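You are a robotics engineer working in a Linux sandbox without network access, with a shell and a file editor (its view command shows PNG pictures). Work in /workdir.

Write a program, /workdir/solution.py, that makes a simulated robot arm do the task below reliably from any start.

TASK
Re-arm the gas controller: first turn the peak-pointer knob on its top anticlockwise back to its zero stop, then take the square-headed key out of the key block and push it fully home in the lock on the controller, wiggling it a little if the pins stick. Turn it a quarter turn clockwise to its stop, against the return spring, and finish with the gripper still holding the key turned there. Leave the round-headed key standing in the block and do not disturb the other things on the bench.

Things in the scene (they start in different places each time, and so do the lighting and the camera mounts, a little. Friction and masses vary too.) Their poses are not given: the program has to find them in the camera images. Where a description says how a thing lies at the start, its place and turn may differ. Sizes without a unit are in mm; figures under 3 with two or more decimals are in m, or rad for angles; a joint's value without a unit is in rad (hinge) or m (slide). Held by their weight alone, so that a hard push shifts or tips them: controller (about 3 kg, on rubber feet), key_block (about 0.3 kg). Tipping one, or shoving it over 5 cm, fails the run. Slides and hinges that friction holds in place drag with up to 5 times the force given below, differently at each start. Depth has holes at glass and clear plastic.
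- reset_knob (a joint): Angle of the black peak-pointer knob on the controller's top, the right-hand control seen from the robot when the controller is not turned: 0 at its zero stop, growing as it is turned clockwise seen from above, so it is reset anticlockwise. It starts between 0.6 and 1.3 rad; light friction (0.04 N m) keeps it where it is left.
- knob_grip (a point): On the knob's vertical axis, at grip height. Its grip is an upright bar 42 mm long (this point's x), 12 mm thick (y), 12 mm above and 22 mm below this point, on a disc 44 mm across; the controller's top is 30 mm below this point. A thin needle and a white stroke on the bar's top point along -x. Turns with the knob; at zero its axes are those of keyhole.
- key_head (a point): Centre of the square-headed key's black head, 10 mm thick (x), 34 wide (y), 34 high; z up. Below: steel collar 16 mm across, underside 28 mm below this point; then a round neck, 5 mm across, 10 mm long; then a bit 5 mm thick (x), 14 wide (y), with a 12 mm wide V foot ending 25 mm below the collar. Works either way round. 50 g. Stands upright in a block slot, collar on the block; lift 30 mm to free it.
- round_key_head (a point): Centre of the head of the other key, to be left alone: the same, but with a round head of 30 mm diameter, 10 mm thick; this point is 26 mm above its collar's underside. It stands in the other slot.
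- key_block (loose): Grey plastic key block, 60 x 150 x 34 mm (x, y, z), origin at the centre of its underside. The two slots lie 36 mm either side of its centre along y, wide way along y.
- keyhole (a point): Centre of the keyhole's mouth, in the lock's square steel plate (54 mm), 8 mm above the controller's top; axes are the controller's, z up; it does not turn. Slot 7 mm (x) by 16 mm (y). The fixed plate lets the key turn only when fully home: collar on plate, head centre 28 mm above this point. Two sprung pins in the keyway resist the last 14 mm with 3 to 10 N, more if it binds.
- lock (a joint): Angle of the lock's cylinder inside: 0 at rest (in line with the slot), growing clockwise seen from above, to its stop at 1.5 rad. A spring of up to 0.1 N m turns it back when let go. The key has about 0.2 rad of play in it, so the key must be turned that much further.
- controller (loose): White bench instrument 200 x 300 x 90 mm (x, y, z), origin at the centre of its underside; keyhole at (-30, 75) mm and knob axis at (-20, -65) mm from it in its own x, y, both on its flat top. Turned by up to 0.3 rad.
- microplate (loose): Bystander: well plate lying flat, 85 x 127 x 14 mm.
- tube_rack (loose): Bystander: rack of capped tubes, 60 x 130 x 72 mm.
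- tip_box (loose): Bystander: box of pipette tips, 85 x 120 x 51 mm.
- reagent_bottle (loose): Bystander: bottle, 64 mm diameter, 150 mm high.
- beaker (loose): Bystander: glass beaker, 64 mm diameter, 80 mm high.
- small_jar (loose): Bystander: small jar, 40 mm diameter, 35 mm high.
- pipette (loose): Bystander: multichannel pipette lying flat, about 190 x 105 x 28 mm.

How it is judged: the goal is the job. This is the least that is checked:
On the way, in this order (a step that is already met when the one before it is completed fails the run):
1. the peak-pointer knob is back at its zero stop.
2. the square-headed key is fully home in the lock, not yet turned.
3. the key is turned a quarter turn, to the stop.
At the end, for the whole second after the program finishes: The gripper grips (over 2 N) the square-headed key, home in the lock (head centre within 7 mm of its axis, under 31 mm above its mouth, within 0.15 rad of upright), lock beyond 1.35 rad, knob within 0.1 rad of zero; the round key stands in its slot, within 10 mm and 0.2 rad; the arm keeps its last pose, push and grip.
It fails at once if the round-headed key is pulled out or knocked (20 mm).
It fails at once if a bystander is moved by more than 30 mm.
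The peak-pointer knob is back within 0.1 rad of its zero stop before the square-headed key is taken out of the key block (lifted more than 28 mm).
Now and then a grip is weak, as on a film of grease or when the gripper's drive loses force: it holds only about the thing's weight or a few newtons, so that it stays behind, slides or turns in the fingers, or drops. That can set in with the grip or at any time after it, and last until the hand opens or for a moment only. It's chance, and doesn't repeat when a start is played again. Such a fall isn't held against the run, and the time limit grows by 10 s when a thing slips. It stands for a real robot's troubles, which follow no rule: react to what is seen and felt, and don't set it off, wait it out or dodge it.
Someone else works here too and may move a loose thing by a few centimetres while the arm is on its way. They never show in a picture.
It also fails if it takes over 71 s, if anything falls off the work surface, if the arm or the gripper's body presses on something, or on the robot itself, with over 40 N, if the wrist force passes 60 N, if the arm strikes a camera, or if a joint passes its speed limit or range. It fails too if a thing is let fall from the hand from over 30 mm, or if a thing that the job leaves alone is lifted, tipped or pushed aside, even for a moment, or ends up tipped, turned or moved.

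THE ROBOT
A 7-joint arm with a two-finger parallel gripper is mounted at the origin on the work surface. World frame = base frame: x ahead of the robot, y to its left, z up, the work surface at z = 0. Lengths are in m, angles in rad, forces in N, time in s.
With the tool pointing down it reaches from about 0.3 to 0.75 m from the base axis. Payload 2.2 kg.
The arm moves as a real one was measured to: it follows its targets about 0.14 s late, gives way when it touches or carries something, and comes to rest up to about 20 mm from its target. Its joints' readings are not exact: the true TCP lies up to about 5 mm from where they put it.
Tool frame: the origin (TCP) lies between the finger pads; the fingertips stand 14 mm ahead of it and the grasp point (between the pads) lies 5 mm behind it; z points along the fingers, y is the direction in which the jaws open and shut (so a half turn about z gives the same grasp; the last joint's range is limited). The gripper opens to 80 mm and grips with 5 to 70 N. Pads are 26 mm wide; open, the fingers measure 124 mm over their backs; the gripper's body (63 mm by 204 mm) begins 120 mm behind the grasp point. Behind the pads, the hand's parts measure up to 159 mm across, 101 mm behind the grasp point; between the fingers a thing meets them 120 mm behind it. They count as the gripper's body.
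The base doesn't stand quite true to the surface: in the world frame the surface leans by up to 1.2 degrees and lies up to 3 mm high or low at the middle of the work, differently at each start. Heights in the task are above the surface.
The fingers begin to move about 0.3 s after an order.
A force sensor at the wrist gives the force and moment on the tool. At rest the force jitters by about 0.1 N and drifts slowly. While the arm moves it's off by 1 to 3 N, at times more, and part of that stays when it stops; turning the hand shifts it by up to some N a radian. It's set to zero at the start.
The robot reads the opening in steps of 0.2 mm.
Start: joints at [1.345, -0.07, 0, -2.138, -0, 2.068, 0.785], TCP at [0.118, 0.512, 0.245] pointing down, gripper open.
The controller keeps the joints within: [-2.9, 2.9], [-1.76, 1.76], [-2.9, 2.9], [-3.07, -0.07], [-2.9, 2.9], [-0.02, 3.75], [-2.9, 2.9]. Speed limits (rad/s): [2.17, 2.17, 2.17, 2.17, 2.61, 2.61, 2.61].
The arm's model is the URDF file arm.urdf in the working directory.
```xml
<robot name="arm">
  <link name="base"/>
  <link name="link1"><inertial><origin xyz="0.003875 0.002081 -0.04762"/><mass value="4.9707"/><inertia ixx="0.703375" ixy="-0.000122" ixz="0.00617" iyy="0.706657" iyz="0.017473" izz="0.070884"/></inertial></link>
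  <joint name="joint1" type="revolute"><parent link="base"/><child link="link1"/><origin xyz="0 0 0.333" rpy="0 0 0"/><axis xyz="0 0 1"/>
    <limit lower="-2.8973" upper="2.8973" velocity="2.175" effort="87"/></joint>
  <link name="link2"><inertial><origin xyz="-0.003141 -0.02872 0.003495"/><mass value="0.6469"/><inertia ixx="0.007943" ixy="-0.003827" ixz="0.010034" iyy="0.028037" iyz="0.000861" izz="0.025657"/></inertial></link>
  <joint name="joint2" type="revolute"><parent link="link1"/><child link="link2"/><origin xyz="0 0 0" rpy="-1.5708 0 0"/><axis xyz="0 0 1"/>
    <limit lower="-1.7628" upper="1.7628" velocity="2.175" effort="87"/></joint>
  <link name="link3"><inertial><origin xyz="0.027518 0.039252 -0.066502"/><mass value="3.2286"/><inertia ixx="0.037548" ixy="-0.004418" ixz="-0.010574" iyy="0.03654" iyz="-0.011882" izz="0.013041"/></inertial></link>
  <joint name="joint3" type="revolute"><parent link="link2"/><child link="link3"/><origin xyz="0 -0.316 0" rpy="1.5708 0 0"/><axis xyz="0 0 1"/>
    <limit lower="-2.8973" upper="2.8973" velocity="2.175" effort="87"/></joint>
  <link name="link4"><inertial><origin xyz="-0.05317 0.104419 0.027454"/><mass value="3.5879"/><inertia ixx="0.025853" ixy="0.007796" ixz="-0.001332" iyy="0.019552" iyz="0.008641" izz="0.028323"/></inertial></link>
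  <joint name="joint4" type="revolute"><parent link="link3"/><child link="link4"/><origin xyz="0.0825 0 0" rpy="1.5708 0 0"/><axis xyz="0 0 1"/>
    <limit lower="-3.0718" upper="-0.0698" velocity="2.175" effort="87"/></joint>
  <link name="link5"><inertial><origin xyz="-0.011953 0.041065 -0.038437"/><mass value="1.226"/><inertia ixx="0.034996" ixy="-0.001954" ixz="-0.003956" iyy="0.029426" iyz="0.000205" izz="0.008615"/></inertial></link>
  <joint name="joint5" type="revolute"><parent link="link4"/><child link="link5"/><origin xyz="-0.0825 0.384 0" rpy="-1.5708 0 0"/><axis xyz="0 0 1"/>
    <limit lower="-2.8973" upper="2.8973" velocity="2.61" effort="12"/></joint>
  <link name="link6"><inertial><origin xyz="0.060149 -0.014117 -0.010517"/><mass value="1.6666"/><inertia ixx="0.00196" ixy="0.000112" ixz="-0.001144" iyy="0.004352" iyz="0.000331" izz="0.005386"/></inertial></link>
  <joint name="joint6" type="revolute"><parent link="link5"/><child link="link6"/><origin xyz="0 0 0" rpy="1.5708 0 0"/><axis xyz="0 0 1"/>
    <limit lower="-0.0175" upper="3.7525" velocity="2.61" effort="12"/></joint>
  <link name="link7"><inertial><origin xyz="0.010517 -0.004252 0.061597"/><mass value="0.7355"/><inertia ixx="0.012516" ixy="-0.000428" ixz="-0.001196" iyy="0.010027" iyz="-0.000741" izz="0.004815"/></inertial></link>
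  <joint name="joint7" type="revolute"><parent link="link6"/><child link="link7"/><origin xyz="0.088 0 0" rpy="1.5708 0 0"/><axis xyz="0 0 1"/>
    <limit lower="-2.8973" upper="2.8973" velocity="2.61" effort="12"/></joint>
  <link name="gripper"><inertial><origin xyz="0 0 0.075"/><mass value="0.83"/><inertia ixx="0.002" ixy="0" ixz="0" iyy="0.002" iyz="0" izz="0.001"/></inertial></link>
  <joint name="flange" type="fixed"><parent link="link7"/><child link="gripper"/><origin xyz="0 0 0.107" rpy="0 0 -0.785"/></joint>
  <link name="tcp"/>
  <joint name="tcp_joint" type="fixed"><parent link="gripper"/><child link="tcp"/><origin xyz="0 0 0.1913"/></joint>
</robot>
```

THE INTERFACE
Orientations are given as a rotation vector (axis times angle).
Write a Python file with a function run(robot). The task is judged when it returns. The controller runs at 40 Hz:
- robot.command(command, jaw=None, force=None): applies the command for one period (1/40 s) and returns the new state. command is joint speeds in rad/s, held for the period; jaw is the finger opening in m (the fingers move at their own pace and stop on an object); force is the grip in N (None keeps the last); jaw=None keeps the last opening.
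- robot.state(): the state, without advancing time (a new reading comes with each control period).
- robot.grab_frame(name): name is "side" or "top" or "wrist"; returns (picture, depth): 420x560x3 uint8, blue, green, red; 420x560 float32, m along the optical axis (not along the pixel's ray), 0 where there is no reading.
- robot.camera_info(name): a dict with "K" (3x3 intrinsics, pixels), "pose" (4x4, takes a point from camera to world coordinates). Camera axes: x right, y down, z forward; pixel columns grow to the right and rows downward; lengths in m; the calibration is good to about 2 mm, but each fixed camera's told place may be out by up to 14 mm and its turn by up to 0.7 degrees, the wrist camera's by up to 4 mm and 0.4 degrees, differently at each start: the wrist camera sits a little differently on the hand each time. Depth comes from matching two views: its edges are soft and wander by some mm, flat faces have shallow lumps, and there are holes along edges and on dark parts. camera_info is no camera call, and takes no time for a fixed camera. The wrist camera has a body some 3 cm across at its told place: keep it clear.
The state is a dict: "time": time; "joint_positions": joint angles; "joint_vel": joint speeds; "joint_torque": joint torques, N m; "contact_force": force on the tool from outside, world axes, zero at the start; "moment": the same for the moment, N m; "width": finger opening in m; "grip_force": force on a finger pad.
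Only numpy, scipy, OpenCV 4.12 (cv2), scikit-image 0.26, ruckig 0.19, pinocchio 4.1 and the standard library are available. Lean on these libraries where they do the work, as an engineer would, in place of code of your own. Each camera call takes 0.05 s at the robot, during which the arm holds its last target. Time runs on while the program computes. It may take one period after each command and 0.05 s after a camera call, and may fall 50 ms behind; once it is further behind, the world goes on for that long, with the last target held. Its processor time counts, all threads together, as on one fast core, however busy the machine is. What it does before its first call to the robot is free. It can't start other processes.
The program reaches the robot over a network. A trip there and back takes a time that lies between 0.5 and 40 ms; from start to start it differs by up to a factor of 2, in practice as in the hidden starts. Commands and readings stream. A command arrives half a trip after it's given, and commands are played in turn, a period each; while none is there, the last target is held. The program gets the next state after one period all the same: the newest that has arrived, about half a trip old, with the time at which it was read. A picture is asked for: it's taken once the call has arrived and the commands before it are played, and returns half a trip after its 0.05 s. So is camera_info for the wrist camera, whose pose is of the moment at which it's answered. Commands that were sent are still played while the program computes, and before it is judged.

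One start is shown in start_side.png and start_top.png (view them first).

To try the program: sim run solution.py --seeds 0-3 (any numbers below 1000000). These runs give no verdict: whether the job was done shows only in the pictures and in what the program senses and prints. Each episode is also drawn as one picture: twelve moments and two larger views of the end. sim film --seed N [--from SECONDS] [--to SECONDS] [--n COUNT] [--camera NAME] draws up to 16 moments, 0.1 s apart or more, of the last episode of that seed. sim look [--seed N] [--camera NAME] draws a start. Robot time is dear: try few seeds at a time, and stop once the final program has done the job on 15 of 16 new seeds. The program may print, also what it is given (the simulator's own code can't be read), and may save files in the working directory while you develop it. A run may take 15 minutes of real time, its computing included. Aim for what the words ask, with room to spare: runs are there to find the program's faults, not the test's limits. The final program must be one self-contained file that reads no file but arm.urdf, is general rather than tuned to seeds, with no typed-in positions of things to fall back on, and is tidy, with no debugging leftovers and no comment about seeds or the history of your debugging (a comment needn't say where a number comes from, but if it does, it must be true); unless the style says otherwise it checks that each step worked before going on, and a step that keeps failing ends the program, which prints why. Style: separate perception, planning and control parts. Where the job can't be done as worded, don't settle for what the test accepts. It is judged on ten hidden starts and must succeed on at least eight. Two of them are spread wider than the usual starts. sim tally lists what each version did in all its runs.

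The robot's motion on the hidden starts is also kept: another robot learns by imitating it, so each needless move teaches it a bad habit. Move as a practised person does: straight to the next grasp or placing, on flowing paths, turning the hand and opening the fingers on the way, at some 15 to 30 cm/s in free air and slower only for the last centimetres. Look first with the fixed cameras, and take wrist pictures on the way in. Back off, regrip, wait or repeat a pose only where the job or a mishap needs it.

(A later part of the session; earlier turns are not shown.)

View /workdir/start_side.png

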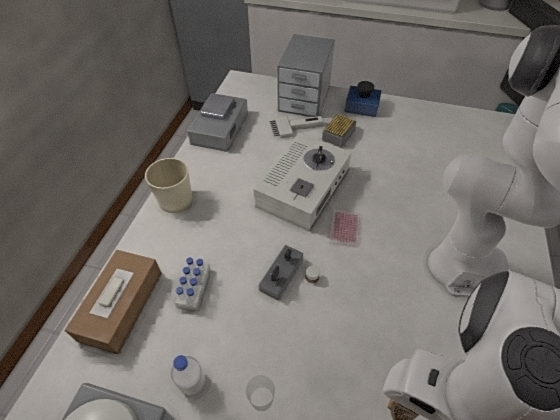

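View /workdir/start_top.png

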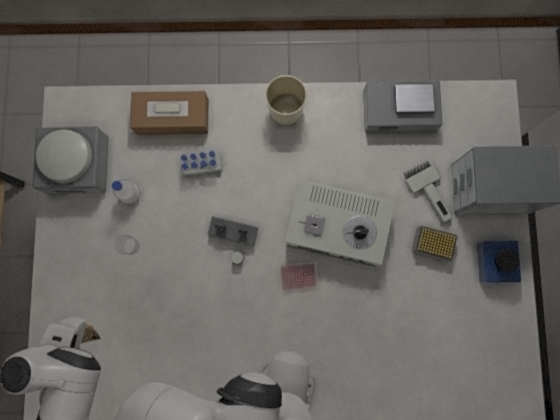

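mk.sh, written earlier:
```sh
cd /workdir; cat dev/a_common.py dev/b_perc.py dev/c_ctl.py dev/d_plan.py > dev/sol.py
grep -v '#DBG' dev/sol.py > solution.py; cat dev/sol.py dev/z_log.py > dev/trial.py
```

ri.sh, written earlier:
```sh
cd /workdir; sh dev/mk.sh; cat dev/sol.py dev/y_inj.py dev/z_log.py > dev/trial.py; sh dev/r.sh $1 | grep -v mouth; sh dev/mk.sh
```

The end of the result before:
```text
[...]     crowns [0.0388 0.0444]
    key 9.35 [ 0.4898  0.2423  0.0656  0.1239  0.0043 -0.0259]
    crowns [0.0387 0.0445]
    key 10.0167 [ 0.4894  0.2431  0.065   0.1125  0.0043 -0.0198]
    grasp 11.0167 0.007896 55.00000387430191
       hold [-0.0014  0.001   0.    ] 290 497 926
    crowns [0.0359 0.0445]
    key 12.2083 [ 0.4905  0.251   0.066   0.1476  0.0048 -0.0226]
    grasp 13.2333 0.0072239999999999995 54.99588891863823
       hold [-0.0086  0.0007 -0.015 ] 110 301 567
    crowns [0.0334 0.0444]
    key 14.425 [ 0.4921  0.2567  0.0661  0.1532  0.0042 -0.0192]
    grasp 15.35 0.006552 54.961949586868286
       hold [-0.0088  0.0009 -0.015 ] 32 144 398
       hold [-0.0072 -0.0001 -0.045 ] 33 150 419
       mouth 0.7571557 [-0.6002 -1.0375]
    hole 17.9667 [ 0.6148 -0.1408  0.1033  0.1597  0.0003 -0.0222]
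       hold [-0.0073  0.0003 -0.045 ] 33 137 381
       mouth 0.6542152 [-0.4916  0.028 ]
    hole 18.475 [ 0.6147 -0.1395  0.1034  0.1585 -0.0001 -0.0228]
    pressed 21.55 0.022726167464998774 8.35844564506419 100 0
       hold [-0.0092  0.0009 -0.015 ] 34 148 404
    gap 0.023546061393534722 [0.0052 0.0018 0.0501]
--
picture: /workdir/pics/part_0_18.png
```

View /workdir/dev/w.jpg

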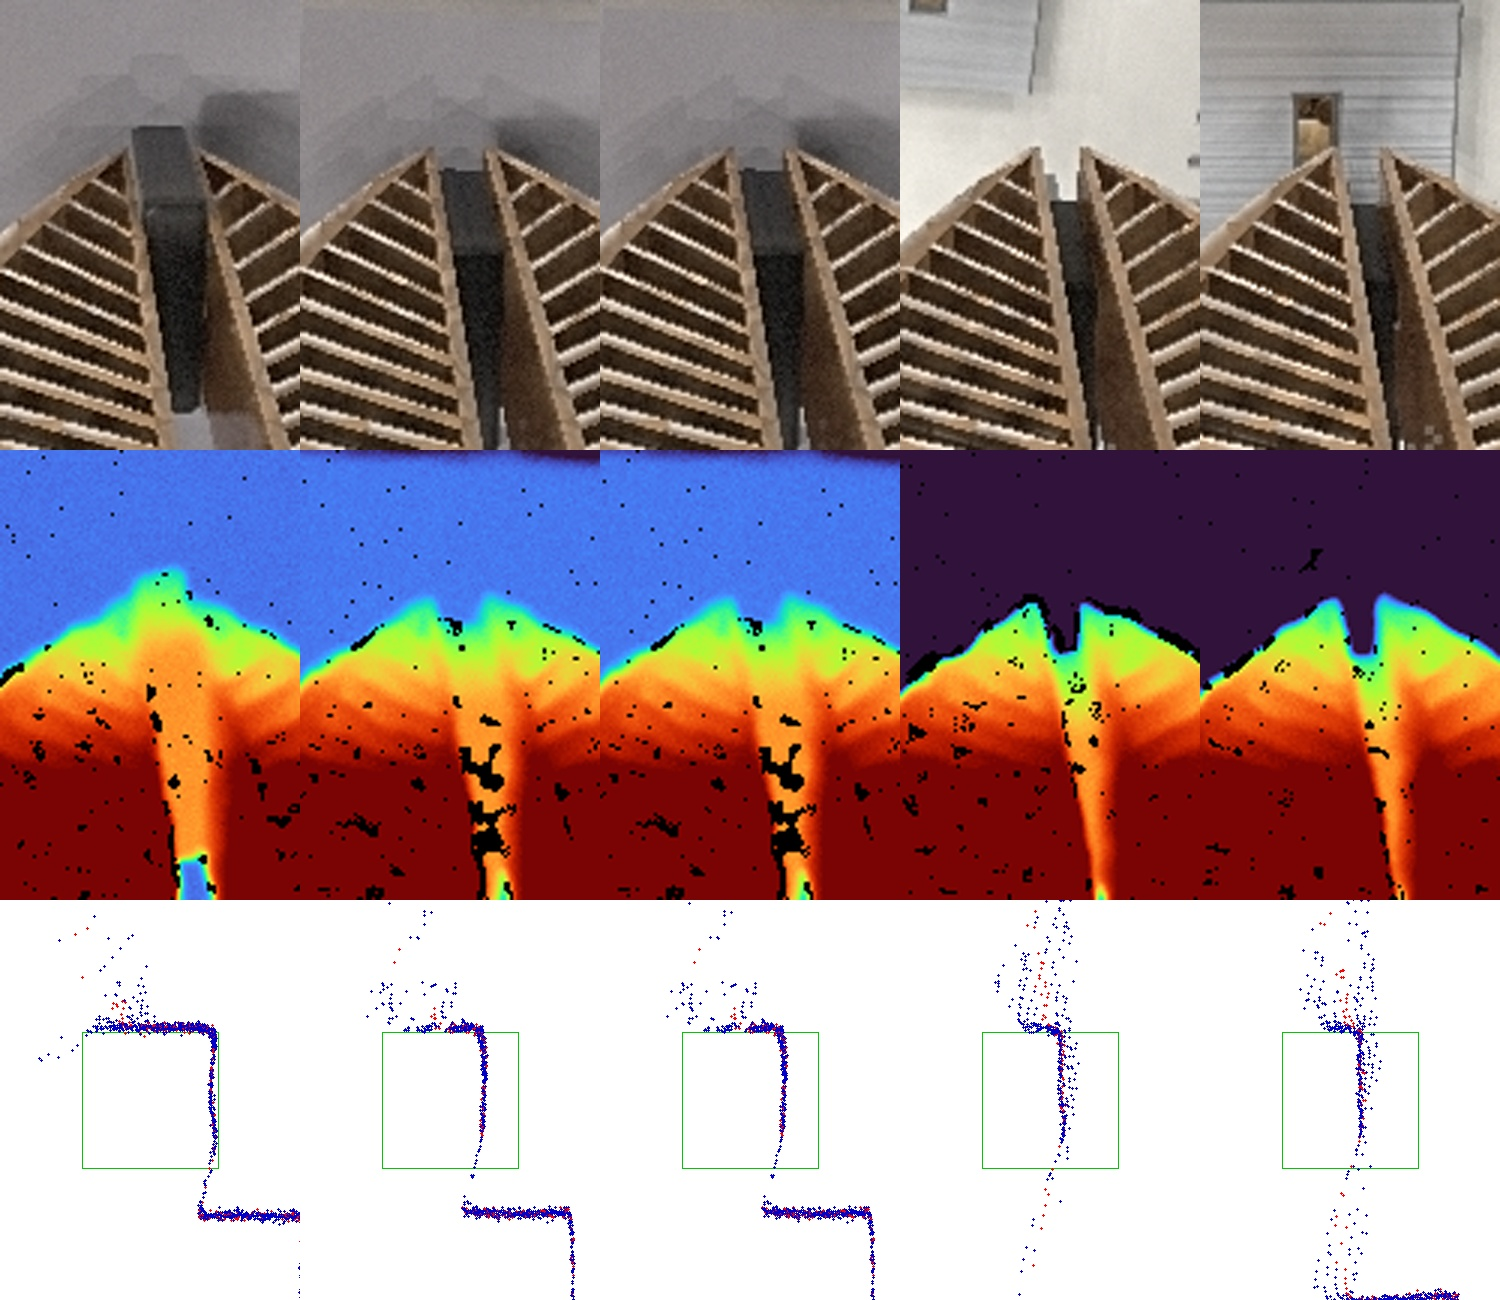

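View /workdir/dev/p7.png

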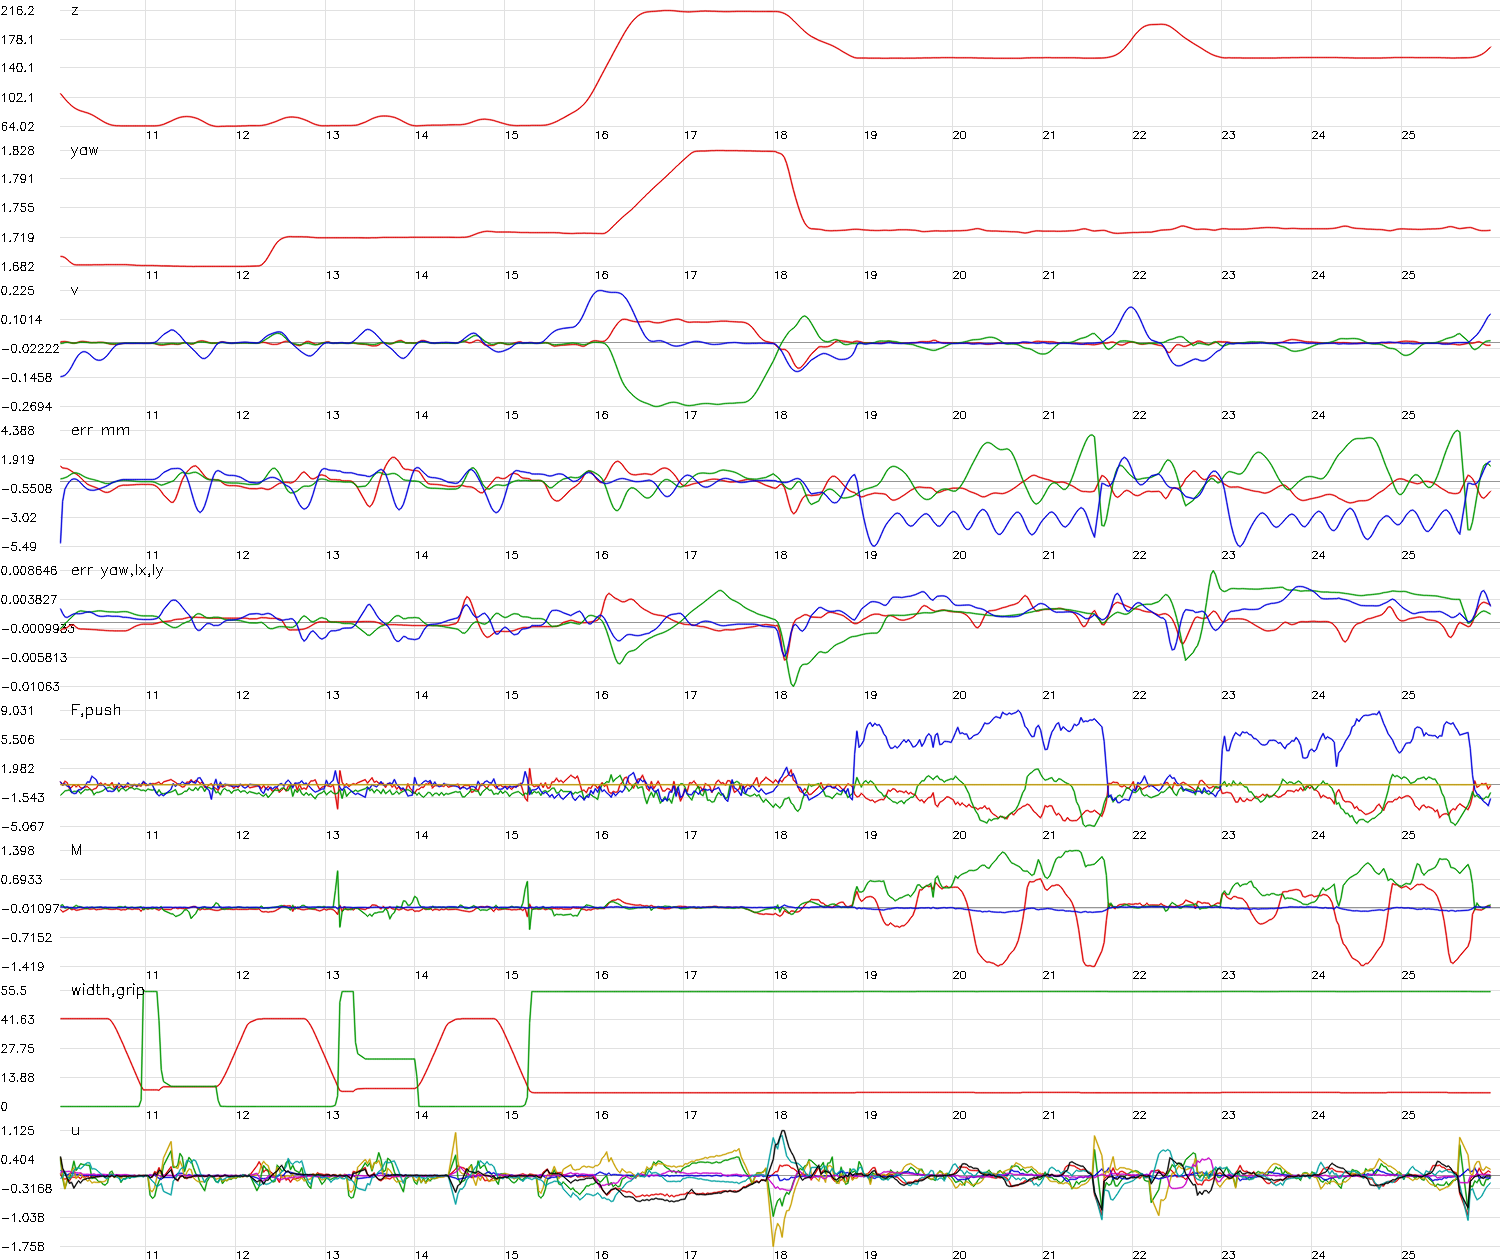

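```bash
cd /workdir; PYTHONPATH=dev python - <<'E'
from ed import *
between(B,"    crowns = []","\n\ndef locate_keyhole",'''    heads = [points[np.all(np.abs(points[:, :2] - [0, slot]) < [0.009, 0.03], axis=1)]
             for slot in (-SLOT_OFFSET, SLOT_OFFSET)]
    # The square head's flat top stands higher than all of the round one.
    crowns = [np.percentile(head[:, Z], 60) if len(head) > 30 else 0.0 for head in heads]
    print("crowns", np.round(crowns, 4))  #DBG
    if abs(max(crowns) - HEAD_TO_COLLAR - HEAD_HALF) > 0.003 or np.ptp(crowns) < 0.002:
        return None
    square = heads[np.argmax(crowns)]
    ends = np.percentile(square[square[:, Z] > max(crowns) - 0.004, Y], [1, 99])
    return block, shifted(block, (0, ends.mean(), HEAD_TO_COLLAR))
''')
between(B,"    (front, _), (top, support)","    centre = complex",'''    (front, front_support), (top, support) = densest(upright.real), densest(upright.imag)
    if front_support < 50:      # the front is tilted out of sight: it is where the top ends
        front = np.percentile(upright.real[np.abs(upright.imag - top) < 0.0015], 98) + 0.001
''')
between(C,"    def press_home","    def wrist_picture",'''    def press_home(self, seat, slot_axes, wiggle):
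        """Push the held key down towards the hand pose seat until it goes no further.

        It is pushed only lightly until it is past the rim. With wiggle, a key that sticks at the
        pins is wiggled and pushed harder.
        """
        _, along, up = slot_axes.T
        self.in_contact = True
        trail, wiggled, cycle = deque(maxlen=6), 0, 20
        for _ in range(round(5 / PERIOD)):
            left, load = (self.pose[:3] - seat[:3]) @ up, (self.force - self.free_force) @ up
            trail.append(left)
            on_rim, slid_past = left > PIN_DEPTH + 0.003, left < -0.009
            blocked = len(trail) == trail.maxlen and trail[0] - left < 0.0005 and load > (6 if on_rim else 13)
            if slid_past or wiggled >= 5 * cycle or (blocked and (on_rim or left < 0.001 or not wiggle)):
                break
            lag = self.deflection[:3] @ up
            if lag > 0.001:
                self.push += 45 * PERIOD
            self.push = np.clip(min(self.push, load), 0, 4 if on_rim else 14 + 0.08 * wiggled)
            velocity = np.r_[-up * 0.04 * np.clip((0.0035 - lag) / 0.002, 0, 1), 0, 0, 0]
            if blocked or wiggled % cycle:
                velocity += np.r_[0.02 * along, 0.5, 0, 0] * np.cos(2 * np.pi * wiggled / cycle)
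                wiggled += 1
            self.glide(velocity)
        self.ease(0.0 if on_rim or slid_past else self.SEATING_PUSH)
        print("pressed", self.time, left, load, wiggled)  #DBG

''')
between(D,"    def lift_key","    def collar_gap",'''    def lift_key(self):
        """Draw the key out of its slot, regripping while the grip proves weak; returns whether it came."""
        arm = self.arm
        for _ in range(TRIES):
            self.hold, arm.in_contact = SQUARE_HOLD, False
            start = arm.path.pose
            arm.steer(raised(start, 0.14), 0.06)
            arm.run_until(lambda: height_above(arm.pose, start) > 0.006 or not arm.grip_is_firm)
            if arm.grip_is_firm and self.still_holding(self.look()) and arm.grip_is_firm and self.hold.up > -0.003:
                arm.travel(raised(start, 0.14))
                arm.run_until(lambda: height_above(arm.pose, start) > 0.04)
                return arm.width > HEAD_THICKNESS / 2
            arm.steer(raised(start, max(-self.hold.up, 0)), 0.06)
            arm.finish_move(early=0.3)
            self.regrip(self.key)
        return False

    def insert_key(self):
        hover = KEYHOLE_ON_TOP + [0, 0, HEAD_TO_TIP + 0.058]
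        for attempt in range(TRIES):
            goal = self.spot("the keyhole", self.sight_keyhole,
                             lambda: hand_for(shifted(self.top, hover), self.hold), 0.02)
            # The V foot finds the slot the narrow way, so a tip that meets the rim is tried along it.
            stride = 0.0035 * (1 + attempt % 2)
            for along in (0, stride, -stride):
                if along:
                    self.back_off(0.008)
                    goal = hand_for(shifted(self.keyhole, (0, along, HEAD_TO_TIP)), self.hold)
                if not self.descend(self.sight_keyhole, goal, 0.006, 0.001, 0.028, 0.004):
                    break
                if self.seat_key():
                    return
            self.back_off(0.05)
        raise StepFailed("the key does not go into the lock")

    def seat_key(self):
        """Push the key home, regripping it if it has slipped; returns False if it is not in the slot."""
        for attempt in range(TRIES):
            home = raised(self.keyhole, HEAD_TO_COLLAR)
            self.arm.press_home(hand_for(home, self.hold), axes(home), wiggle=attempt > 0)
            gap = self.collar_gap(self.look())
            if gap > PIN_DEPTH + 0.003:
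                return False
            if has_slipped(self.hold) or not self.arm.grip_is_firm:
                self.regrip(raised(self.keyhole, HEAD_TO_COLLAR + max(gap, 0)))
            elif gap <= HOME_GAP:
                return True
        raise StepFailed("the key does not go fully home in a firm grip")

''')
between(D,"    def collar_gap","    def regrip",'''    def collar_gap(self, view):
        """How far the held key is from home, measured against the controller's top in one picture.

        A key that is home also shows where the lock's axis is.
        """
        if not self.still_holding(view):
            raise StepFailed("the key is no longer in the hand")
        top = fit_plane(view, self.top, (0.11, 0.16, 0.01), (0.003, 0.0015))
        head = shifted(view.hand, (self.hold.forward, 0, self.hold.up))
        gap = height_above(head, self.top if top is None else top) - KEYHOLE_ON_TOP[Z] - HEAD_TO_COLLAR
        print("gap", gap, (head - self.keyhole)[:3] @ axes(self.keyhole))  #DBG
        if gap <= HOME_GAP:
            self.keyhole = shifted(self.keyhole, (head - self.keyhole)[:3] @ axes(self.keyhole) * [1, 1, 0])
        return gap

''')
sub(D,"where it stands in the lock","where it stands in a slot")
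sub(D,"raised(keyhole, HEAD_TO_COLLAR + BLADE_LENGTH)","raised(keyhole, HEAD_TO_TIP)")
sub(B,"HEAD_TO_COLLAR + BLADE_LENGTH + 0.015","HEAD_TO_TIP + 0.015")
sub(A,"HEAD_TO_COLLAR, BLADE_LENGTH, PIN_DEPTH = 0.028, 0.025","HEAD_TO_COLLAR, HEAD_TO_TIP, PIN_DEPTH = 0.028, 0.053")
sub(D,"gate, tolerance, looks, until","gate, tolerance, look_at, until")
sub(D,"looking again at the given heights, down to the height until.","looking again at the height look_at, down to the height until.")
sub(D,"looks = [height for height in looks if height < height_above(arm.pose, goal) - 0.01]","look_due = height_above(arm.pose, goal) > look_at + 0.01")
sub(D,"if looks and height < looks[0]:\n                looks.pop(0)\n                seen = sight()","if look_due and height < look_at:\n                look_due, seen = False, sight()")
sub(D,"[clear + 0.028]","clear + 0.028")
between(D,"    def turn_key","\n\ndef run(",'''    def turn_key(self):
        arm = self.arm
        for attempt in range(TRIES):
            home = raised(self.keyhole, HEAD_TO_COLLAR)
            if attempt:
                arm.steer(np.r_[arm.path.pose[:3], hand_for(home)[YAW:]], 0.05)
                arm.finish_move(early=0.2)
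                self.regrip(home)
                if not self.seat_key():
                    raise StepFailed("the key has come out of the lock")
            beyond = arm.turn_to_stop(hand_for(home)[YAW] - KEY_TURN - PAD_TWIST, 0.2)
            arm.finish_move()
            view = self.look()
            gap, angle = self.collar_gap(view), lock_angle(view, self.keyhole)
            print("key turned", arm.time, beyond, angle, arm.grip_force)  #DBG
            at_stop = beyond is not None and (beyond > -0.08 if angle is None else angle > 1.41)
            if at_stop and gap < 0.0025 and arm.grip_force > HOLDING_GRIP:
                return
        raise StepFailed("the key does not turn to the lock's stop")
''')
sub(D,"HOME_GAP = 0.0015\n","HOME_GAP = 0.0015\nPAD_TWIST = 0.06        # how far the soft pads let the key lag the hand against the lock's spring\n")
# harness
f='dev/y_inj.py'
sub(f,"jaw=.0102","jaw=.0107");sub(f,"if 10<S['n']<14:jaw=.0101","if 10<S['n']<15:jaw=.0104")
sub(f,"elif mode=='behind':jaw=.0105","elif mode=='behind':jaw=.0105");sub(f,"hook(Arm,'close',1)","hook(Job,'lift_key')")
sub('dev/t4.py',"    if w<.012:print('  held',shifted(hand,(h.forward,0,0))[[0,1,3]]);break","    if w<.012:\n      print('  held',shifted(hand,(h.forward,0,0))[[0,1,3]])\n      if '24613' in n and t<15:continue\n      break")
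sub('dev/t4.py',"r0[1][[0,1,3]],r[1]","r[1]")
E
sh dev/mk.sh; python dev/t4.py | tr -d '\n' | sed 's/dev.log/\n/g'; echo; sh dev/ri.sh 12-13 | grep -v hold; sh dev/ri.sh 16-16;  sh dev/ri.sh 18-19 | grep -v hold
```

```text

/22595.pkl   [ 0.4572  0.2819 -0.3896]   [ 0.4568  0.2806 -0.3958]  held [0.4571 0.2784 1.2042]
/24032.pkl   [0.4651 0.2689 0.1969]   [0.4649 0.2688 0.1895]  held [0.4657 0.269  1.795 ]
/24413.pkl   [ 0.4299  0.2827 -0.3541]   [ 0.4302  0.2818 -0.3606]  held [0.4271 0.2793 1.2355]
/24445.pkl   [0.4368 0.3161 0.2912]   [0.4367 0.315  0.2823]  held [0.436  0.3149 1.8528]
/24613.pkl   [0.4896 0.2437 0.1238]   [0.4895 0.2423 0.1125]  held [0.4891 0.2413 1.683 ]   [0.4917 0.2431 0.1476]  held [0.4917 0.2424 1.7183]   [0.4941 0.2434 0.1532]  held [0.4928 0.2414 1.7239]
/25648.pkl   [ 0.4173  0.3264 -0.3988]   [ 0.4177  0.3259 -0.4004]  held [0.418  0.3244 1.1705]
/25905.pkl   [0.5046 0.2748 0.43  ]   [0.5041 0.2749 0.4091]  held [0.5028 0.2717 2.0014]
/26069.pkl   [0.5406 0.261  0.6355]   [0.5408 0.2603 0.6349]  held [0.5402 0.2606 2.2069]
/26115.pkl   [0.439  0.3115 0.1285]   [0.4387 0.3124 0.1238]  held [0.4388 0.3106 1.714 ]
/26539.pkl   [ 0.4005  0.1667 -0.1741]   [ 0.3998  0.1666 -0.1793]  held [0.3985 0.1662 1.3911]
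/26849.pkl   [ 0.6116  0.2253 -0.0388]   [ 0.6111  0.2262 -0.0495]  held [0.6131 0.2256 1.5448]
/26951.pkl   [0.611  0.2522 0.649 ]   [0.6095 0.2517 0.638 ]  held [0.6086 0.2505 2.2089]
/27675.pkl   [0.4878 0.3121 0.5833]   [0.4876 0.3098 0.5665]   [0.4874 0.3099 0.5765]  held [0.4871 0.3074 2.1481]
/28827.pkl   [ 0.5678  0.2527 -0.6507]   [ 0.5677  0.2529 -0.6403]  held [0.5684 0.2513 0.9496]
/29384.pkl   [0.4741 0.3931 0.4507]   [0.4734 0.3936 0.4617]  held [0.4731 0.3927 2.0221]
/30405.pkl   [0.4458 0.1972 0.1209]   [0.4456 0.1979 0.1069]  held [0.4462 0.1952 1.6783]
/30762.pkl   [ 0.6715  0.2196 -0.507 ]   [ 0.6726  0.2215 -0.5155]  held [0.6747 0.2197 1.1151]
/31055.pkl   [0.5069 0.3251 0.6651]   [0.5066 0.3252 0.6704]  held [0.5092 0.3241 2.247 ]
seed 12: ran (20.97 s)
  {'wrist_N': 16.2, 'joint_speed': 0.5}
    INJECT rim
    knob turned 5.5917 0.0448
    REGRIP 10.2083
    pressed 14.3583 0.0224 8.4159 0
    gap 0.0230 [0.0002 0.0007 0.0505]
    pressed 15.3167 0.0228 9.3821 0
    gap 0.0232 [-0.0001  0.0039  0.0506]
    pressed 17.3333 -0.0014 14.0576 0
    gap -0.0004 [-0.0006 -0.0037  0.0267]
    gap -0.0002 [-0.0001 -0.0001  0.027 ]
    key turned 19.6667 0.0624 1.5239 55.3757
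    Done: the knob is at zero and the key is held turned at its stop.
    GRIP 4.1:30/10.1 5.9:16/11.3 5.9:4/12.6 9.7:55/7.9 9.9:24/8.4 9.9:17/9.1 10.5:6/9.7 10.6:0/10.9 11.2:14/9.2 11.2:55/7.4
    log 24445
seed 13: ran (20.49 s)
  {'wrist_N': 15.59, 'joint_speed': 0.5}; upsets: ['controller was moved 32 mm at 2.7 s']
    INJECT weakpress
    knob turned 6.4417 0.0501
    pressed 15.3167 -0.0046 14.1547 0
    gap -0.0008 [-0.0001 -0.0011  0.0266]
    REGRIP 15.4
    pressed 16.8 -0.0004 13.3924 0
    gap -9.9037e-05 [ 0.0002 -0.0002  0.0273]
    gap -0.0002 [-0.0006  0.0002  0.0272]
    key turned 19.1917 0.0724 1.5259 55.1479
    Done: the knob is at zero and the key is held turned at its stop.
    GRIP 4.8:30/10.1 6.8:16/11.4 6.8:4/12.8 11.0:55/7.9 14.8:26/8.4 14.8:10/9.4 14.9:1/9.9 15.2:7/10.8 15.4:16/10.9 15.8:5/12.8 16.4:14/9.1 16.4:55/7.7
    log 30405
2 run
seed 16: ran (18.49 s)
  {'wrist_N': 15.75, 'joint_speed': 0.5}; upsets: ['controller was moved 20 mm at 2.9 s']
    INJECT slide
    knob turned 6.1583 0.0354
       hold [-0.     -0.0008  0.015 ] 239 444 851
       hold [ 0.0001 -0.0052  0.015 ] 213 402 837
       hold [-0.     -0.0054  0.    ] 220 418 821
    pressed 14.85 -0.0015 13.8790 0
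       hold [ 0.0004 -0.0052  0.    ] 222 409 857
    gap -0.0005 [ 0.0001 -0.0001  0.0266]
       hold [ 0.0004 -0.0054  0.    ] 178 366 726
    gap -0.0007 [-0.0004 -0.0001  0.0267]
    key turned 17.1917 0.0584 1.5102 55.1219
    Done: the knob is at zero and the key is held turned at its stop.
    GRIP 5.1:31/10.1 6.5:16/11.3 6.5:4/12.4 10.6:56/7.7 11.9:25/8.4 11.9:11/9.4 12.0:3/9.7 12.0:18/8.7 12.1:55/7.7
    log 26069
1 run
seed 18: ran (18.96 s)
  {'wrist_N': 14.93, 'joint_speed': 0.5}; upsets: ['controller was moved 35 mm at 3.2 s']
    INJECT moved
    knob turned 6.3917 0.0452
    pressed 15.3417 -0.0007 13.0064 0
    gap -0.0001 [ 0.0007 -0.0003  0.0276]
    gap -0.0003 [-0.0015  0.0012  0.0275]
    key turned 17.6583 0.0546 1.5157 55.1540
    Done: the knob is at zero and the key is held turned at its stop.
    GRIP 5.1:30/10.2 6.7:16/11.4 6.7:4/12.6 11.0:56/7.9
    log 24613
seed 19: ran (18.09 s)
  {'wrist_N': 17.21, 'joint_speed': 0.5}
    INJECT rimfar
    knob turned 5.5167 0.0456
    pressed 12.7833 0.0233 11.1258 0
    gap 0.0237 [ 0.0008 -0.0003  0.0515]
    pressed 14.5167 -0.0004 15.6031 0
    gap -1.0229e-05 [-0.0013  0.004   0.0277]
    gap 2.3294e-05 [-0.0025  0.002   0.0279]
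    key turned 16.7917 0.0511 1.5173 55.1186
    Done: the knob is at zero and the key is held turned at its stop.
    GRIP 4.3:30/10.1 5.8:16/11.4 5.9:4/12.6 9.6:55/7.9
    log 26951
2 run
```

```bash
cd /workdir; PYTHONPATH=dev python - <<'E'
from ed import *
sub(D,'''            if goal is not None and self.knob_angle < 0.08:
''','''            if goal is not None and self.knob_angle < 0.08:
                self.report(f"knob at its stop, seen at {self.knob_angle:.2f} rad")
''')
sub(D,'''            elif gap <= HOME_GAP:
''','''            elif gap <= HOME_GAP:
                self.report(f"key home, collar gap {gap * 1000:.1f} mm")
''')
sub(D,'''            if gap > PIN_DEPTH + 0.003:
''','''            if gap > PIN_DEPTH + 0.003:
                self.report("the key has met the keyhole's rim")
''')
sub(D,'''HOLDING_GRIP:
''','''HOLDING_GRIP:
                pointer = "not seen" if angle is None else f"seen at {angle:.2f} rad"
                self.report(f"lock at its stop, pointer {pointer}, grip {arm.grip_force:.0f} N")
''')
sub(D,'''        print("REGRIP", self.arm.time)  #DBG\n''','''        self.report(f"regripping the key, held with {self.arm.grip_force:.0f} N")\n''')
sub(D,"    # Looking\n",'''    def report(self, message):
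        print(f"{self.arm.time:4.1f} s: {message}")

    # Looking
''')
between(D,"    def let_go_and_look","    def fetch_key","")
sub(D,"    # The steps\n",'''    def let_go_and_look(self, sight):
        self.report("letting go to try again")
        self.arm.open(OPENING)
        self.arm.run_until(lambda: self.arm.width > OPENING - 0.005, 1.0)
        return sight()

    # The steps
''')
E
sh dev/mk.sh; python - <<'E'
import sys,pickle,glob;sys.path.insert(0,'dev')
import sol;from sol import *
ag=sol.agreed
def a(s,t):print([np.round(sorted(c for c,_ in cam)[:2],3).tolist() for cam in s],end=' ');return ag(s,t)
sol.agreed=a
for n in sorted(glob.glob('dev/log/*.pkl')):
  L=pickle.load(open(n,'rb'));survey([View(f,L['info'][c]['K'],L['info'][c]['pose']) for c,f in L['frames'][1:3]]);print()
E
awk 'length>108{print FILENAME":"NR": "length}' solution.py; sed -n '/^class Arm/,$p' solution.py
```

```text
[[0.021], [0.01]] [[0.007, 0.08], [0.005, 0.051]] 
[[0.022], [0.011]] [[0.006, 0.059], [0.006, 0.084]] 
[[0.027], [0.008]] [[0.009, 0.093], [0.006, 0.126]] 
[[0.021], [0.006]] [[0.009, 0.065], [0.006, 0.081]] 
[[0.015], [0.011]] [[0.009, 0.027], [0.005, 0.088]] 
[[0.02], [0.01]] [[0.005, 0.071], [0.003, 0.084]] 
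[[0.022], [0.008]] [[0.015, 0.07], [0.008, 0.095]] 
[[0.016], [0.005]] [[0.01, 0.064], [0.002, 0.067]] 
[[0.019], [0.016]] [[0.014, 0.096], [0.008, 0.098]] 
[[0.023], [0.011]] [[0.006, 0.081], [0.006, 0.083]] 
[[0.02], [0.006]] [[0.025, 0.088], [0.005, 0.079]] 
[[0.025], [0.013]] [[0.029, 0.059], [0.005, 0.076]] 
[[0.016], [0.005]] [[0.013, 0.111], [0.004, 0.079]] 
[[0.027], [0.003]] [[0.018, 0.088], [0.008, 0.095]] 
[[0.017], [0.008, 0.249]] [[0.013, 0.084], [0.004, 0.085]] 
[[0.03], [0.009]] [[0.023, 0.066], [0.011, 0.147]] 
[[0.022], [0.006]] [[0.007, 0.056], [0.015, 0.082]] 
[[0.026], [0.015]] [[0.005, 0.1], [0.007, 0.064]] 
solution.py:414: 112
solution.py:656: 119
solution.py:676: 110
solution.py:878: 111
solution.py:902: 110
solution.py:925: 115
class Arm:
    """Makes the soft, sticky arm follow a path, by leading its joint targets with a model."""

    LEAD = 0.055            # from a reading until the command given on it takes effect
    PICTURE_PAUSE = 0.06
    SEATING_PUSH = 9.0
    TWIST_ORDER = [0, 1, 2, 4, 5, 3]

    def __init__(self, robot, model):
        self.robot, self.model = robot, model
        self.wrenches = deque(maxlen=3)
        self.in_contact = False     # while set, errors are not integrated
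        self.free_force = np.zeros(3)
        self._read(robot.state())
        self.target, self.planned = self.q.copy(), self.q.copy()
        self.path = Path(self.pose, self.time)
        self.history = deque([np.r_[self.time, self.q, np.zeros(7)]], maxlen=10)
        self.drag, self.trim = np.zeros(7), np.zeros(7)
        self.jaw = self.grip = None
        self.push = 0.0             # downward force to exert
        self.applied_push = 0.0

    def _read(self, state):
        self.time, self.q, self.speed = state["time"], state["joint_positions"], state["joint_vel"]
        self.width, self.grip_force = state["width"], state["grip_force"]
        self.pose = hand_pose(self.model.tool(self.q))
        self.wrenches.append(np.r_[state["contact_force"], state["moment"]])
        self.force, self.moment = np.split(np.mean(self.wrenches, axis=0), 2)
        if not self.in_contact:
            self.free_force += 0.04 * (self.force - self.free_force)

    def step(self, extra_lead=0.0):
        """Follow the path for one control period."""
        state = self.robot.state()
        if state["time"] > self.time:
            self._read(state)
        model, path = self.model, self.path
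        path.advance(self.time + self.LEAD + extra_lead)
        q = self.planned = model.joints_for(path.pose, self.planned)
        speed = model.joint_motion(q, path.velocity[self.TWIST_ORDER])
        acceleration = model.joint_motion(q, path.acceleration[self.TWIST_ORDER])
        self.history.append(np.r_[path.time, q, speed])
        times, *columns = np.transpose(self.history)
        due = np.array([np.interp(self.time, times, column) for column in columns])
        error, speed_error = due[:7] - self.q, due[7:] - self.speed

        stiffness, damping, inertia = model.impedance(q)
        if not self.in_contact:
            self.trim += 7 * PERIOD * stiffness @ np.clip(error, -0.004, 0.004)
            self.trim = np.clip(self.trim, -model.FRICTION, model.FRICTION)
        sliding = np.tanh((speed + 8 * error) / 0.007)
        self.drag += 0.22 * (model.BIAS + 0.8 * model.FRICTION * sliding - self.drag)
        self.applied_push += 0.3 * (self.push - self.applied_push)
        torque = (inertia @ (acceleration + 65 * error + 5 * speed_error) + damping @ speed
                  + self.drag + self.trim - self.applied_push * model.jacobian(q)[Z])
        target = q + 1.3 * error + 0.035 * speed_error + np.linalg.solve(stiffness, torque)

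        command = (target - self.target) / PERIOD
        command /= max(1.0, np.max(np.abs(command) / (0.9 * model.SPEED_LIMIT)))
        self.target += command * PERIOD
        self._read(self.robot.command(command, jaw=self.jaw, force=self.grip))

    @property
    def deflection(self):
        """How far the hand is held off its path."""
        return self.pose - self.path.pose + self.path.velocity * (self.path.time - self.time)

    @property
    def grip_is_firm(self):
        return self.grip_force > 0.7 * self.grip

    def run_until(self, done, timeout=8.0):
        """Follow the path until done() holds; returns whether it did in time."""
        deadline = self.time + timeout
        while not done():
            if self.time >= deadline:
                return False
            self.step()
        return True

    def hold(self, duration):
        self.run_until(lambda: False, duration)

    def finish_move(self, early=0.0):
        self.run_until(lambda: self.path.time_left <= early)

    def travel(self, goal, speed=0.28):
        """Set off straight for a pose, turning on the way. A climb is made first."""
        way = np.abs(goal - self.path.pose)
        duration = max(np.linalg.norm(way[:3]) / speed, way[YAW] / 1.4, 0.3)
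        speeds = np.maximum(way / duration, [0.02, 0.02, 0.02, 0.1, 0.05, 0.05])
        if goal[Z] > self.path.pose[Z]:
            speeds[Z] = 0.22
        self.path.head_for(goal, speeds)

    def steer(self, goal, vertical_speed, speed=0.25):
        """Set off for a pose, each axis arriving as soon as it can."""
        self.path.head_for(goal, [speed, speed, vertical_speed, 1.4, 0.5, 0.5])

    def glide(self, velocity):
        """Move at a velocity for one period, giving way to what guides the hand."""
        self.path.cruise(velocity + 3 * self.deflection * [1, 1, 1, 0, 0, 0])
        self.step()

    def halt(self):
        self.path.cruise(np.zeros(6))

    def ease(self, push=0.0):
        """Stay where the hand really is, bearing down with just this force."""
        self.path.reset(self.pose)
        self.push = push

    def close(self, force):
        """Shut the fingers; returns once they rest on something, or on each other."""
        self.jaw, self.grip = 0.0, force
        self.run_until(lambda: self.width < 0.016 or self.grip_force > 2, 1.5)
        self.in_contact = True
        self.run_until(lambda: self.grip_is_firm, 0.4)
        self.hold(0.05)

    def open(self, opening):
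        """Open the fingers; returns once they have let go."""
        self.jaw, self.push, held = opening, 0.0, self.width
        self.run_until(lambda: self.width > min(held + 0.005, opening - 0.002), 1.5)
        self.in_contact = False

    def turn_to_stop(self, yaw, overrun):
        """Turn the hand towards a stop expected at this yaw.

        Returns how far beyond that yaw it was held up (negative: short of it), or None if it was not.
        """
        way = np.sign(yaw - self.pose[YAW])
        at_rest = running = self.moment[Z]
        width, outcome = self.width, None
        while (left := way * (yaw - self.path.pose[YAW])) > -overrun and abs(self.width - width) < 0.005:
            if left > 0.15:
                running += 0.2 * (self.moment[Z] - running)
            if way * (running - self.moment[Z]) > 0.22 + 0.2 * (left > 0.15) or way * (at_rest - self.moment[Z]) > 0.8:
                outcome = way * (self.pose[YAW] - yaw)
                break
            self.glide(np.array([0, 0, 0, way * np.clip(4 * left, 0.3, 1.3), 0, 0]))
        self.halt()
        return outcome

    def press_home(self, seat, slot_axes, wiggle):
        """Push the held key down towards the hand pose seat until it goes no further.

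        It is pushed only lightly until it is past the rim. With wiggle, a key that sticks at the
        pins is wiggled and pushed harder.
        """
        _, along, up = slot_axes.T
        self.in_contact = True
        trail, wiggled, cycle = deque(maxlen=6), 0, 20
        for _ in range(round(5 / PERIOD)):
            left, load = (self.pose[:3] - seat[:3]) @ up, (self.force - self.free_force) @ up
            trail.append(left)
            on_rim, slid_past = left > PIN_DEPTH + 0.003, left < -0.009
            blocked = len(trail) == trail.maxlen and trail[0] - left < 0.0005 and load > (6 if on_rim else 13)
            if slid_past or wiggled >= 5 * cycle or (blocked and (on_rim or left < 0.001 or not wiggle)):
                break
            lag = self.deflection[:3] @ up
            if lag > 0.001:
                self.push += 45 * PERIOD
            self.push = np.clip(min(self.push, load), 0, 4 if on_rim else 14 + 0.08 * wiggled)
            velocity = np.r_[-up * 0.04 * np.clip((0.0035 - lag) / 0.002, 0, 1), 0, 0, 0]
            if blocked or wiggled % cycle:
                velocity += np.r_[0.02 * along, 0.5, 0, 0] * np.cos(2 * np.pi * wiggled / cycle)
                wiggled += 1
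            self.glide(velocity)
        self.ease(0.0 if on_rim or slid_past else self.SEATING_PUSH)

    def wrist_picture(self):
        """A frame from the wrist camera, and the tool's pose at the moment it was taken."""
        self.step(extra_lead=self.PICTURE_PAUSE / 2)
        time, q, speed = self.time, self.q, self.speed
        frame = self.robot.grab_frame("wrist")
        self._read(self.robot.state())
        return frame, self.model.tool(q + speed * np.clip(self.time - 0.05 - time, 0, 0.06))


# --------------------------------------------------------------------------------------------
# Planning
# --------------------------------------------------------------------------------------------

TRIES = 4
OPENING = 0.042
KNOB_GRIP, KEY_GRIP = 30.0, 55.0
HOLDING_GRIP = 10.0     # the least grip that is trusted to hold the key turned
HOME_GAP = 0.0015
PAD_TWIST = 0.06        # how far the soft pads let the key lag the hand against the lock's spring
ACROSS = np.pi / 2      # the hand's yaw on a key, from the key's own: leaves room for the quarter turn
SQUARE_HOLD = Hold(0.0, 0.0, 0.0)


def hand_for(head, hold=SQUARE_HOLD):
    """The hand's pose that puts the key's head at a pose."""
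    frame = axes(shifted(head, turn=ACROSS)) @ pin.exp3(np.array([0, -hold.tilt, 0]))
    return pose_of(head[:3] - frame @ [hold.forward, 0, hold.up], frame)


def has_slipped(hold):
    return abs(hold.forward) > 0.005 or abs(hold.up) > 0.006 or abs(hold.tilt) > 0.07


class Job:
    """The steps of the job, and what is known so far of where things are."""

    def __init__(self, robot):
        self.robot, self.arm = robot, Arm(robot, Model())
        self.intrinsics = self.mount = None
        self.top = self.block = self.key = self.keyhole = self.knob_angle = None
        self.hold = SQUARE_HOLD
        self.upright_tilt = None    # the tilt that depth shows while the key still stands in its slot

    def run(self):
        self.calibrate()
        self.survey()
        self.zero_knob()
        self.fetch_key()
        self.insert_key()
        self.turn_key()

    def report(self, message):
        print(f"{self.arm.time:4.1f} s: {message}")

    # Looking

    def calibrate(self):
        info = self.robot.camera_info("wrist")
        tool = self.arm.model.tool(self.robot.state()["joint_positions"])
        self.intrinsics = info["K"]
        self.mount = calibrate_mount(self.robot.grab_frame("wrist"), self.intrinsics,
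                                     np.linalg.inv(tool) @ info["pose"], self.arm.width)

    def survey(self):
        infos = {name: self.robot.camera_info(name) for name in ("top", "side")}
        for _ in range(TRIES):
            top, block = survey([View(self.robot.grab_frame(name), info["K"], info["pose"])
                                 for name, info in infos.items()])
            self.top = self.top if top is None else top
            self.block = self.block if block is None else block
            if self.top is not None and self.block is not None:
                return
        raise StepFailed("the fixed cameras do not show both the controller and the key block")

    def look(self):
        frame, tool = self.arm.wrist_picture()
        return View(frame, self.intrinsics, tool @ self.mount, hand_pose(tool))

    def sight_knob(self):
        """Take a picture; the hand's pose for gripping the knob, or None."""
        found = locate_knob(self.look(), shifted(self.top, KNOB_ON_TOP))
        if found is None:
            return None
        knob, self.knob_angle = found
        self.top = shifted(knob, -KNOB_ON_TOP)
        return shifted(knob, turn=-self.knob_angle)

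    def sight_key(self):
        """Take a picture; the hand's pose for gripping the square key, or None."""
        found = locate_square_key(self.look(), self.block)
        if found is None:
            return None
        self.block, self.key = found
        return hand_for(self.key)

    def sight_keyhole(self):
        """Take a picture; the hand's pose with the key's tip at the keyhole's mouth, or None."""
        view = self.look()
        if not self.still_holding(view):
            raise StepFailed("the key fell out of the hand")
        keyhole = locate_keyhole(view, shifted(self.top, KEYHOLE_ON_TOP))
        if keyhole is None:
            return None
        self.keyhole, self.top = keyhole, shifted(keyhole, -KEYHOLE_ON_TOP)
        return hand_for(raised(keyhole, HEAD_TO_TIP), self.hold)

    def still_holding(self, view):
        """Whether the key is between the pads; notes how it sits there."""
        if self.arm.width < HEAD_THICKNESS / 2:
            return False
        hold = locate_held_key(view)
        if hold is not None:
            if self.upright_tilt is None:
                self.upright_tilt = np.clip(hold.tilt, -0.06, 0.06)
            hold = hold._replace(tilt=hold.tilt - self.upright_tilt)
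            self.hold = hold if has_slipped(hold) else hold._replace(tilt=0.0)
        return True

    # Approaching

    def spot(self, name, sight, viewpoint, early):
        """Travel towards a viewpoint until the wrist camera finds the goal; looks first this early."""
        arm = self.arm
        for attempt in range(TRIES):
            if attempt:
                self.survey()
            station = raised(viewpoint(), 0.05 * attempt)
            arm.travel(station)
            arm.run_until(lambda: flat_distance(arm.pose, station) < early)
            while (goal := sight()) is None and arm.path.time_left > 0:
                arm.hold(0.2)
            if goal is not None:
                return goal
        raise StepFailed(f"the wrist camera does not find {name}")

    def descend(self, sight, goal, gate, tolerance, look_at, until):
        """Sink onto a goal, looking again at the height look_at, down to the height until.

        The hand passes the height gate only when lined up. Returns False if it meets something.
        """
        arm = self.arm
        look_due = height_above(arm.pose, goal) > look_at + 0.01
        deadline, lined_up = arm.time + 6, False
        while (height := height_above(arm.pose, goal)) > until or not lined_up:
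            if arm.force[Z] - arm.free_force[Z] > 8 or arm.time > deadline:
                arm.ease()
                return False
            if look_due and height < look_at:
                look_due, seen = False, sight()
                goal, lined_up = (goal, lined_up) if seen is None else (seen, False)
            lined_up = lined_up or (flat_distance(arm.pose, raised(goal, height)) < tolerance
                                    and np.abs(arm.pose - goal)[YAW:].max() < 0.08
                                    and np.linalg.norm(arm.path.velocity[:2]) < 0.04)
            aim = raised(goal, min(until - 0.008, 0) if lined_up else gate)
            arm.steer(aim, np.clip(0.04 + 1.5 * height, 0.04, 0.16))
            arm.step()
        return True

    def back_off(self, height):
        self.arm.push = 0.0
        self.arm.steer(self.arm.pose + np.r_[height * axes(self.top)[:, Z], 0, 0, 0], 0.15)
        self.arm.finish_move(early=0.1)
        self.arm.in_contact = False

    def grasp(self, sight, goal, rise, thickness, force):
        """Straddle and grip a thing that stands rise above the goal; returns whether it is held."""
        arm = self.arm
        clear = rise + FINGERTIP
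        if not self.descend(sight, goal, clear + 0.006, 0.005, clear + 0.028, 0.02):
            self.back_off(0.04)
            return False
        arm.close(force)
        return abs(arm.width - thickness) < 0.004 and arm.grip_is_firm

    def let_go_and_look(self, sight):
        self.report("letting go to try again")
        self.arm.open(OPENING)
        self.arm.run_until(lambda: self.arm.width > OPENING - 0.005, 1.0)
        return sight()

    # The steps

    def zero_knob(self):
        arm = self.arm
        arm.jaw, goal = OPENING, None
        for _ in range(TRIES):
            if goal is None:
                goal = self.spot("the knob", self.sight_knob,
                                 lambda: shifted(self.top, KNOB_ON_TOP + [0, 0, 0.085], -KNOB_MID_ANGLE), 0.09)
            if self.knob_angle < 0.04:
                return
            if not self.grasp(self.sight_knob, goal, BAR_RISE, BAR_SIZE[0], KNOB_GRIP):
                goal = self.let_go_and_look(self.sight_knob)
                continue
            beyond = arm.turn_to_stop(self.top[YAW], 0.15)
            if beyond is None or beyond < -0.03:
                goal = self.let_go_and_look(self.sight_knob)
                continue
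            arm.open(OPENING)
            grip = arm.pose
            arm.steer(raised(grip, 0.06), 0.22)
            arm.run_until(lambda: height_above(arm.pose, grip) > 0.008)
            goal = self.sight_knob()
            if goal is not None and self.knob_angle < 0.08:
                self.report(f"knob at its stop, seen at {self.knob_angle:.2f} rad")
                return
        raise StepFailed("the knob does not go back to its zero stop")

    def fetch_key(self):
        arm = self.arm
        knob = shifted(self.top, KNOB_ON_TOP)
        # The controller, seen from close by, tells the bench's height better than the fixed cameras.
        self.block = raised(self.block, BLOCK_HEIGHT - CONTROLLER_HEIGHT - height_above(self.block, self.top))
        self.block[4:] = self.top[4:]
        arm.steer(raised(arm.path.pose, 0.06 - height_above(arm.path.pose, knob)), 0.22)
        arm.run_until(lambda: height_above(arm.path.pose, knob) > BAR_RISE + FINGERTIP)
        goal = None
        for _ in range(TRIES):
            if goal is None:
                # From above the nearer slot the whole block is in view, and neither key has been passed.
                goal = self.spot("the square-headed key", self.sight_key,
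                                 lambda: shifted(self.block, (0, -SLOT_OFFSET, 0.145), ACROSS), 0.03)
            if self.grasp(self.sight_key, goal, HEAD_HALF, HEAD_THICKNESS, KEY_GRIP) and self.lift_key():
                return
            goal = self.let_go_and_look(self.sight_key)
        raise StepFailed("the square-headed key does not come out of the block in a firm grip")

    def lift_key(self):
        """Draw the key out of its slot, regripping while the grip proves weak; returns whether it came."""
        arm = self.arm
        for _ in range(TRIES):
            self.hold, arm.in_contact = SQUARE_HOLD, False
            start = arm.path.pose
            arm.steer(raised(start, 0.14), 0.06)
            arm.run_until(lambda: height_above(arm.pose, start) > 0.006 or not arm.grip_is_firm)
            if arm.grip_is_firm and self.still_holding(self.look()) and arm.grip_is_firm and self.hold.up > -0.003:
                arm.travel(raised(start, 0.14))
                arm.run_until(lambda: height_above(arm.pose, start) > 0.04)
                return arm.width > HEAD_THICKNESS / 2
            arm.steer(raised(start, max(-self.hold.up, 0)), 0.06)
            arm.finish_move(early=0.3)
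            self.regrip(self.key)
        return False

    def insert_key(self):
        hover = KEYHOLE_ON_TOP + [0, 0, HEAD_TO_TIP + 0.058]
        for attempt in range(TRIES):
            goal = self.spot("the keyhole", self.sight_keyhole,
                             lambda: hand_for(shifted(self.top, hover), self.hold), 0.02)
            # The V foot finds the slot the narrow way, so a tip that meets the rim is tried along it.
            stride = 0.0035 * (1 + attempt % 2)
            for along in (0, stride, -stride):
                if along:
                    self.back_off(0.008)
                    goal = hand_for(shifted(self.keyhole, (0, along, HEAD_TO_TIP)), self.hold)
                if not self.descend(self.sight_keyhole, goal, 0.006, 0.001, 0.028, 0.004):
                    break
                if self.seat_key():
                    return
            self.back_off(0.05)
        raise StepFailed("the key does not go into the lock")

    def seat_key(self):
        """Push the key home, regripping it if it has slipped; returns False if it is not in the slot."""
        for attempt in range(TRIES):
            home = raised(self.keyhole, HEAD_TO_COLLAR)
            self.arm.press_home(hand_for(home, self.hold), axes(home), wiggle=attempt > 0)
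            gap = self.collar_gap(self.look())
            if gap > PIN_DEPTH + 0.003:
                self.report("the key has met the keyhole's rim")
                return False
            if has_slipped(self.hold) or not self.arm.grip_is_firm:
                self.regrip(raised(self.keyhole, HEAD_TO_COLLAR + max(gap, 0)))
            elif gap <= HOME_GAP:
                self.report(f"key home, collar gap {gap * 1000:.1f} mm")
                return True
        raise StepFailed("the key does not go fully home in a firm grip")

    def collar_gap(self, view):
        """How far the held key is from home, measured against the controller's top in one picture.

        A key that is home also shows where the lock's axis is.
        """
        if not self.still_holding(view):
            raise StepFailed("the key is no longer in the hand")
        top = fit_plane(view, self.top, (0.11, 0.16, 0.01), (0.003, 0.0015))
        head = shifted(view.hand, (self.hold.forward, 0, self.hold.up))
        gap = height_above(head, self.top if top is None else top) - KEYHOLE_ON_TOP[Z] - HEAD_TO_COLLAR
        if gap <= HOME_GAP:
            self.keyhole = shifted(self.keyhole, (head - self.keyhole)[:3] @ axes(self.keyhole) * [1, 1, 0])
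        return gap

    def regrip(self, head):
        """Take a fresh, square grip on the key where it stands in a slot."""
        self.report(f"regripping the key, held with {self.arm.grip_force:.0f} N")
        self.arm.open(0.024)
        self.arm.steer(hand_for(head), 0.08)
        self.arm.hold(0.1)
        self.arm.finish_move(early=0.25)
        self.arm.close(KEY_GRIP)
        self.hold = SQUARE_HOLD

    def turn_key(self):
        arm = self.arm
        for attempt in range(TRIES):
            home = raised(self.keyhole, HEAD_TO_COLLAR)
            if attempt:
                arm.steer(np.r_[arm.path.pose[:3], hand_for(home)[YAW:]], 0.05)
                arm.finish_move(early=0.2)
                self.regrip(home)
                if not self.seat_key():
                    raise StepFailed("the key has come out of the lock")
            beyond = arm.turn_to_stop(hand_for(home)[YAW] - KEY_TURN - PAD_TWIST, 0.2)
            arm.finish_move()
            view = self.look()
            gap, angle = self.collar_gap(view), lock_angle(view, self.keyhole)
            at_stop = beyond is not None and (beyond > -0.08 if angle is None else angle > 1.41)
            if at_stop and gap < 0.0025 and arm.grip_force > HOLDING_GRIP:
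                pointer = "not seen" if angle is None else f"seen at {angle:.2f} rad"
                self.report(f"lock at its stop, pointer {pointer}, grip {arm.grip_force:.0f} N")
                return
        raise StepFailed("the key does not turn to the lock's stop")


def run(robot):
    try:
        Job(robot).run()
    except StepFailed as failure:
        print(f"Stopped: {failure}.")
    else:
        print("Done: the knob is at zero and the key is held turned at its stop.")
```

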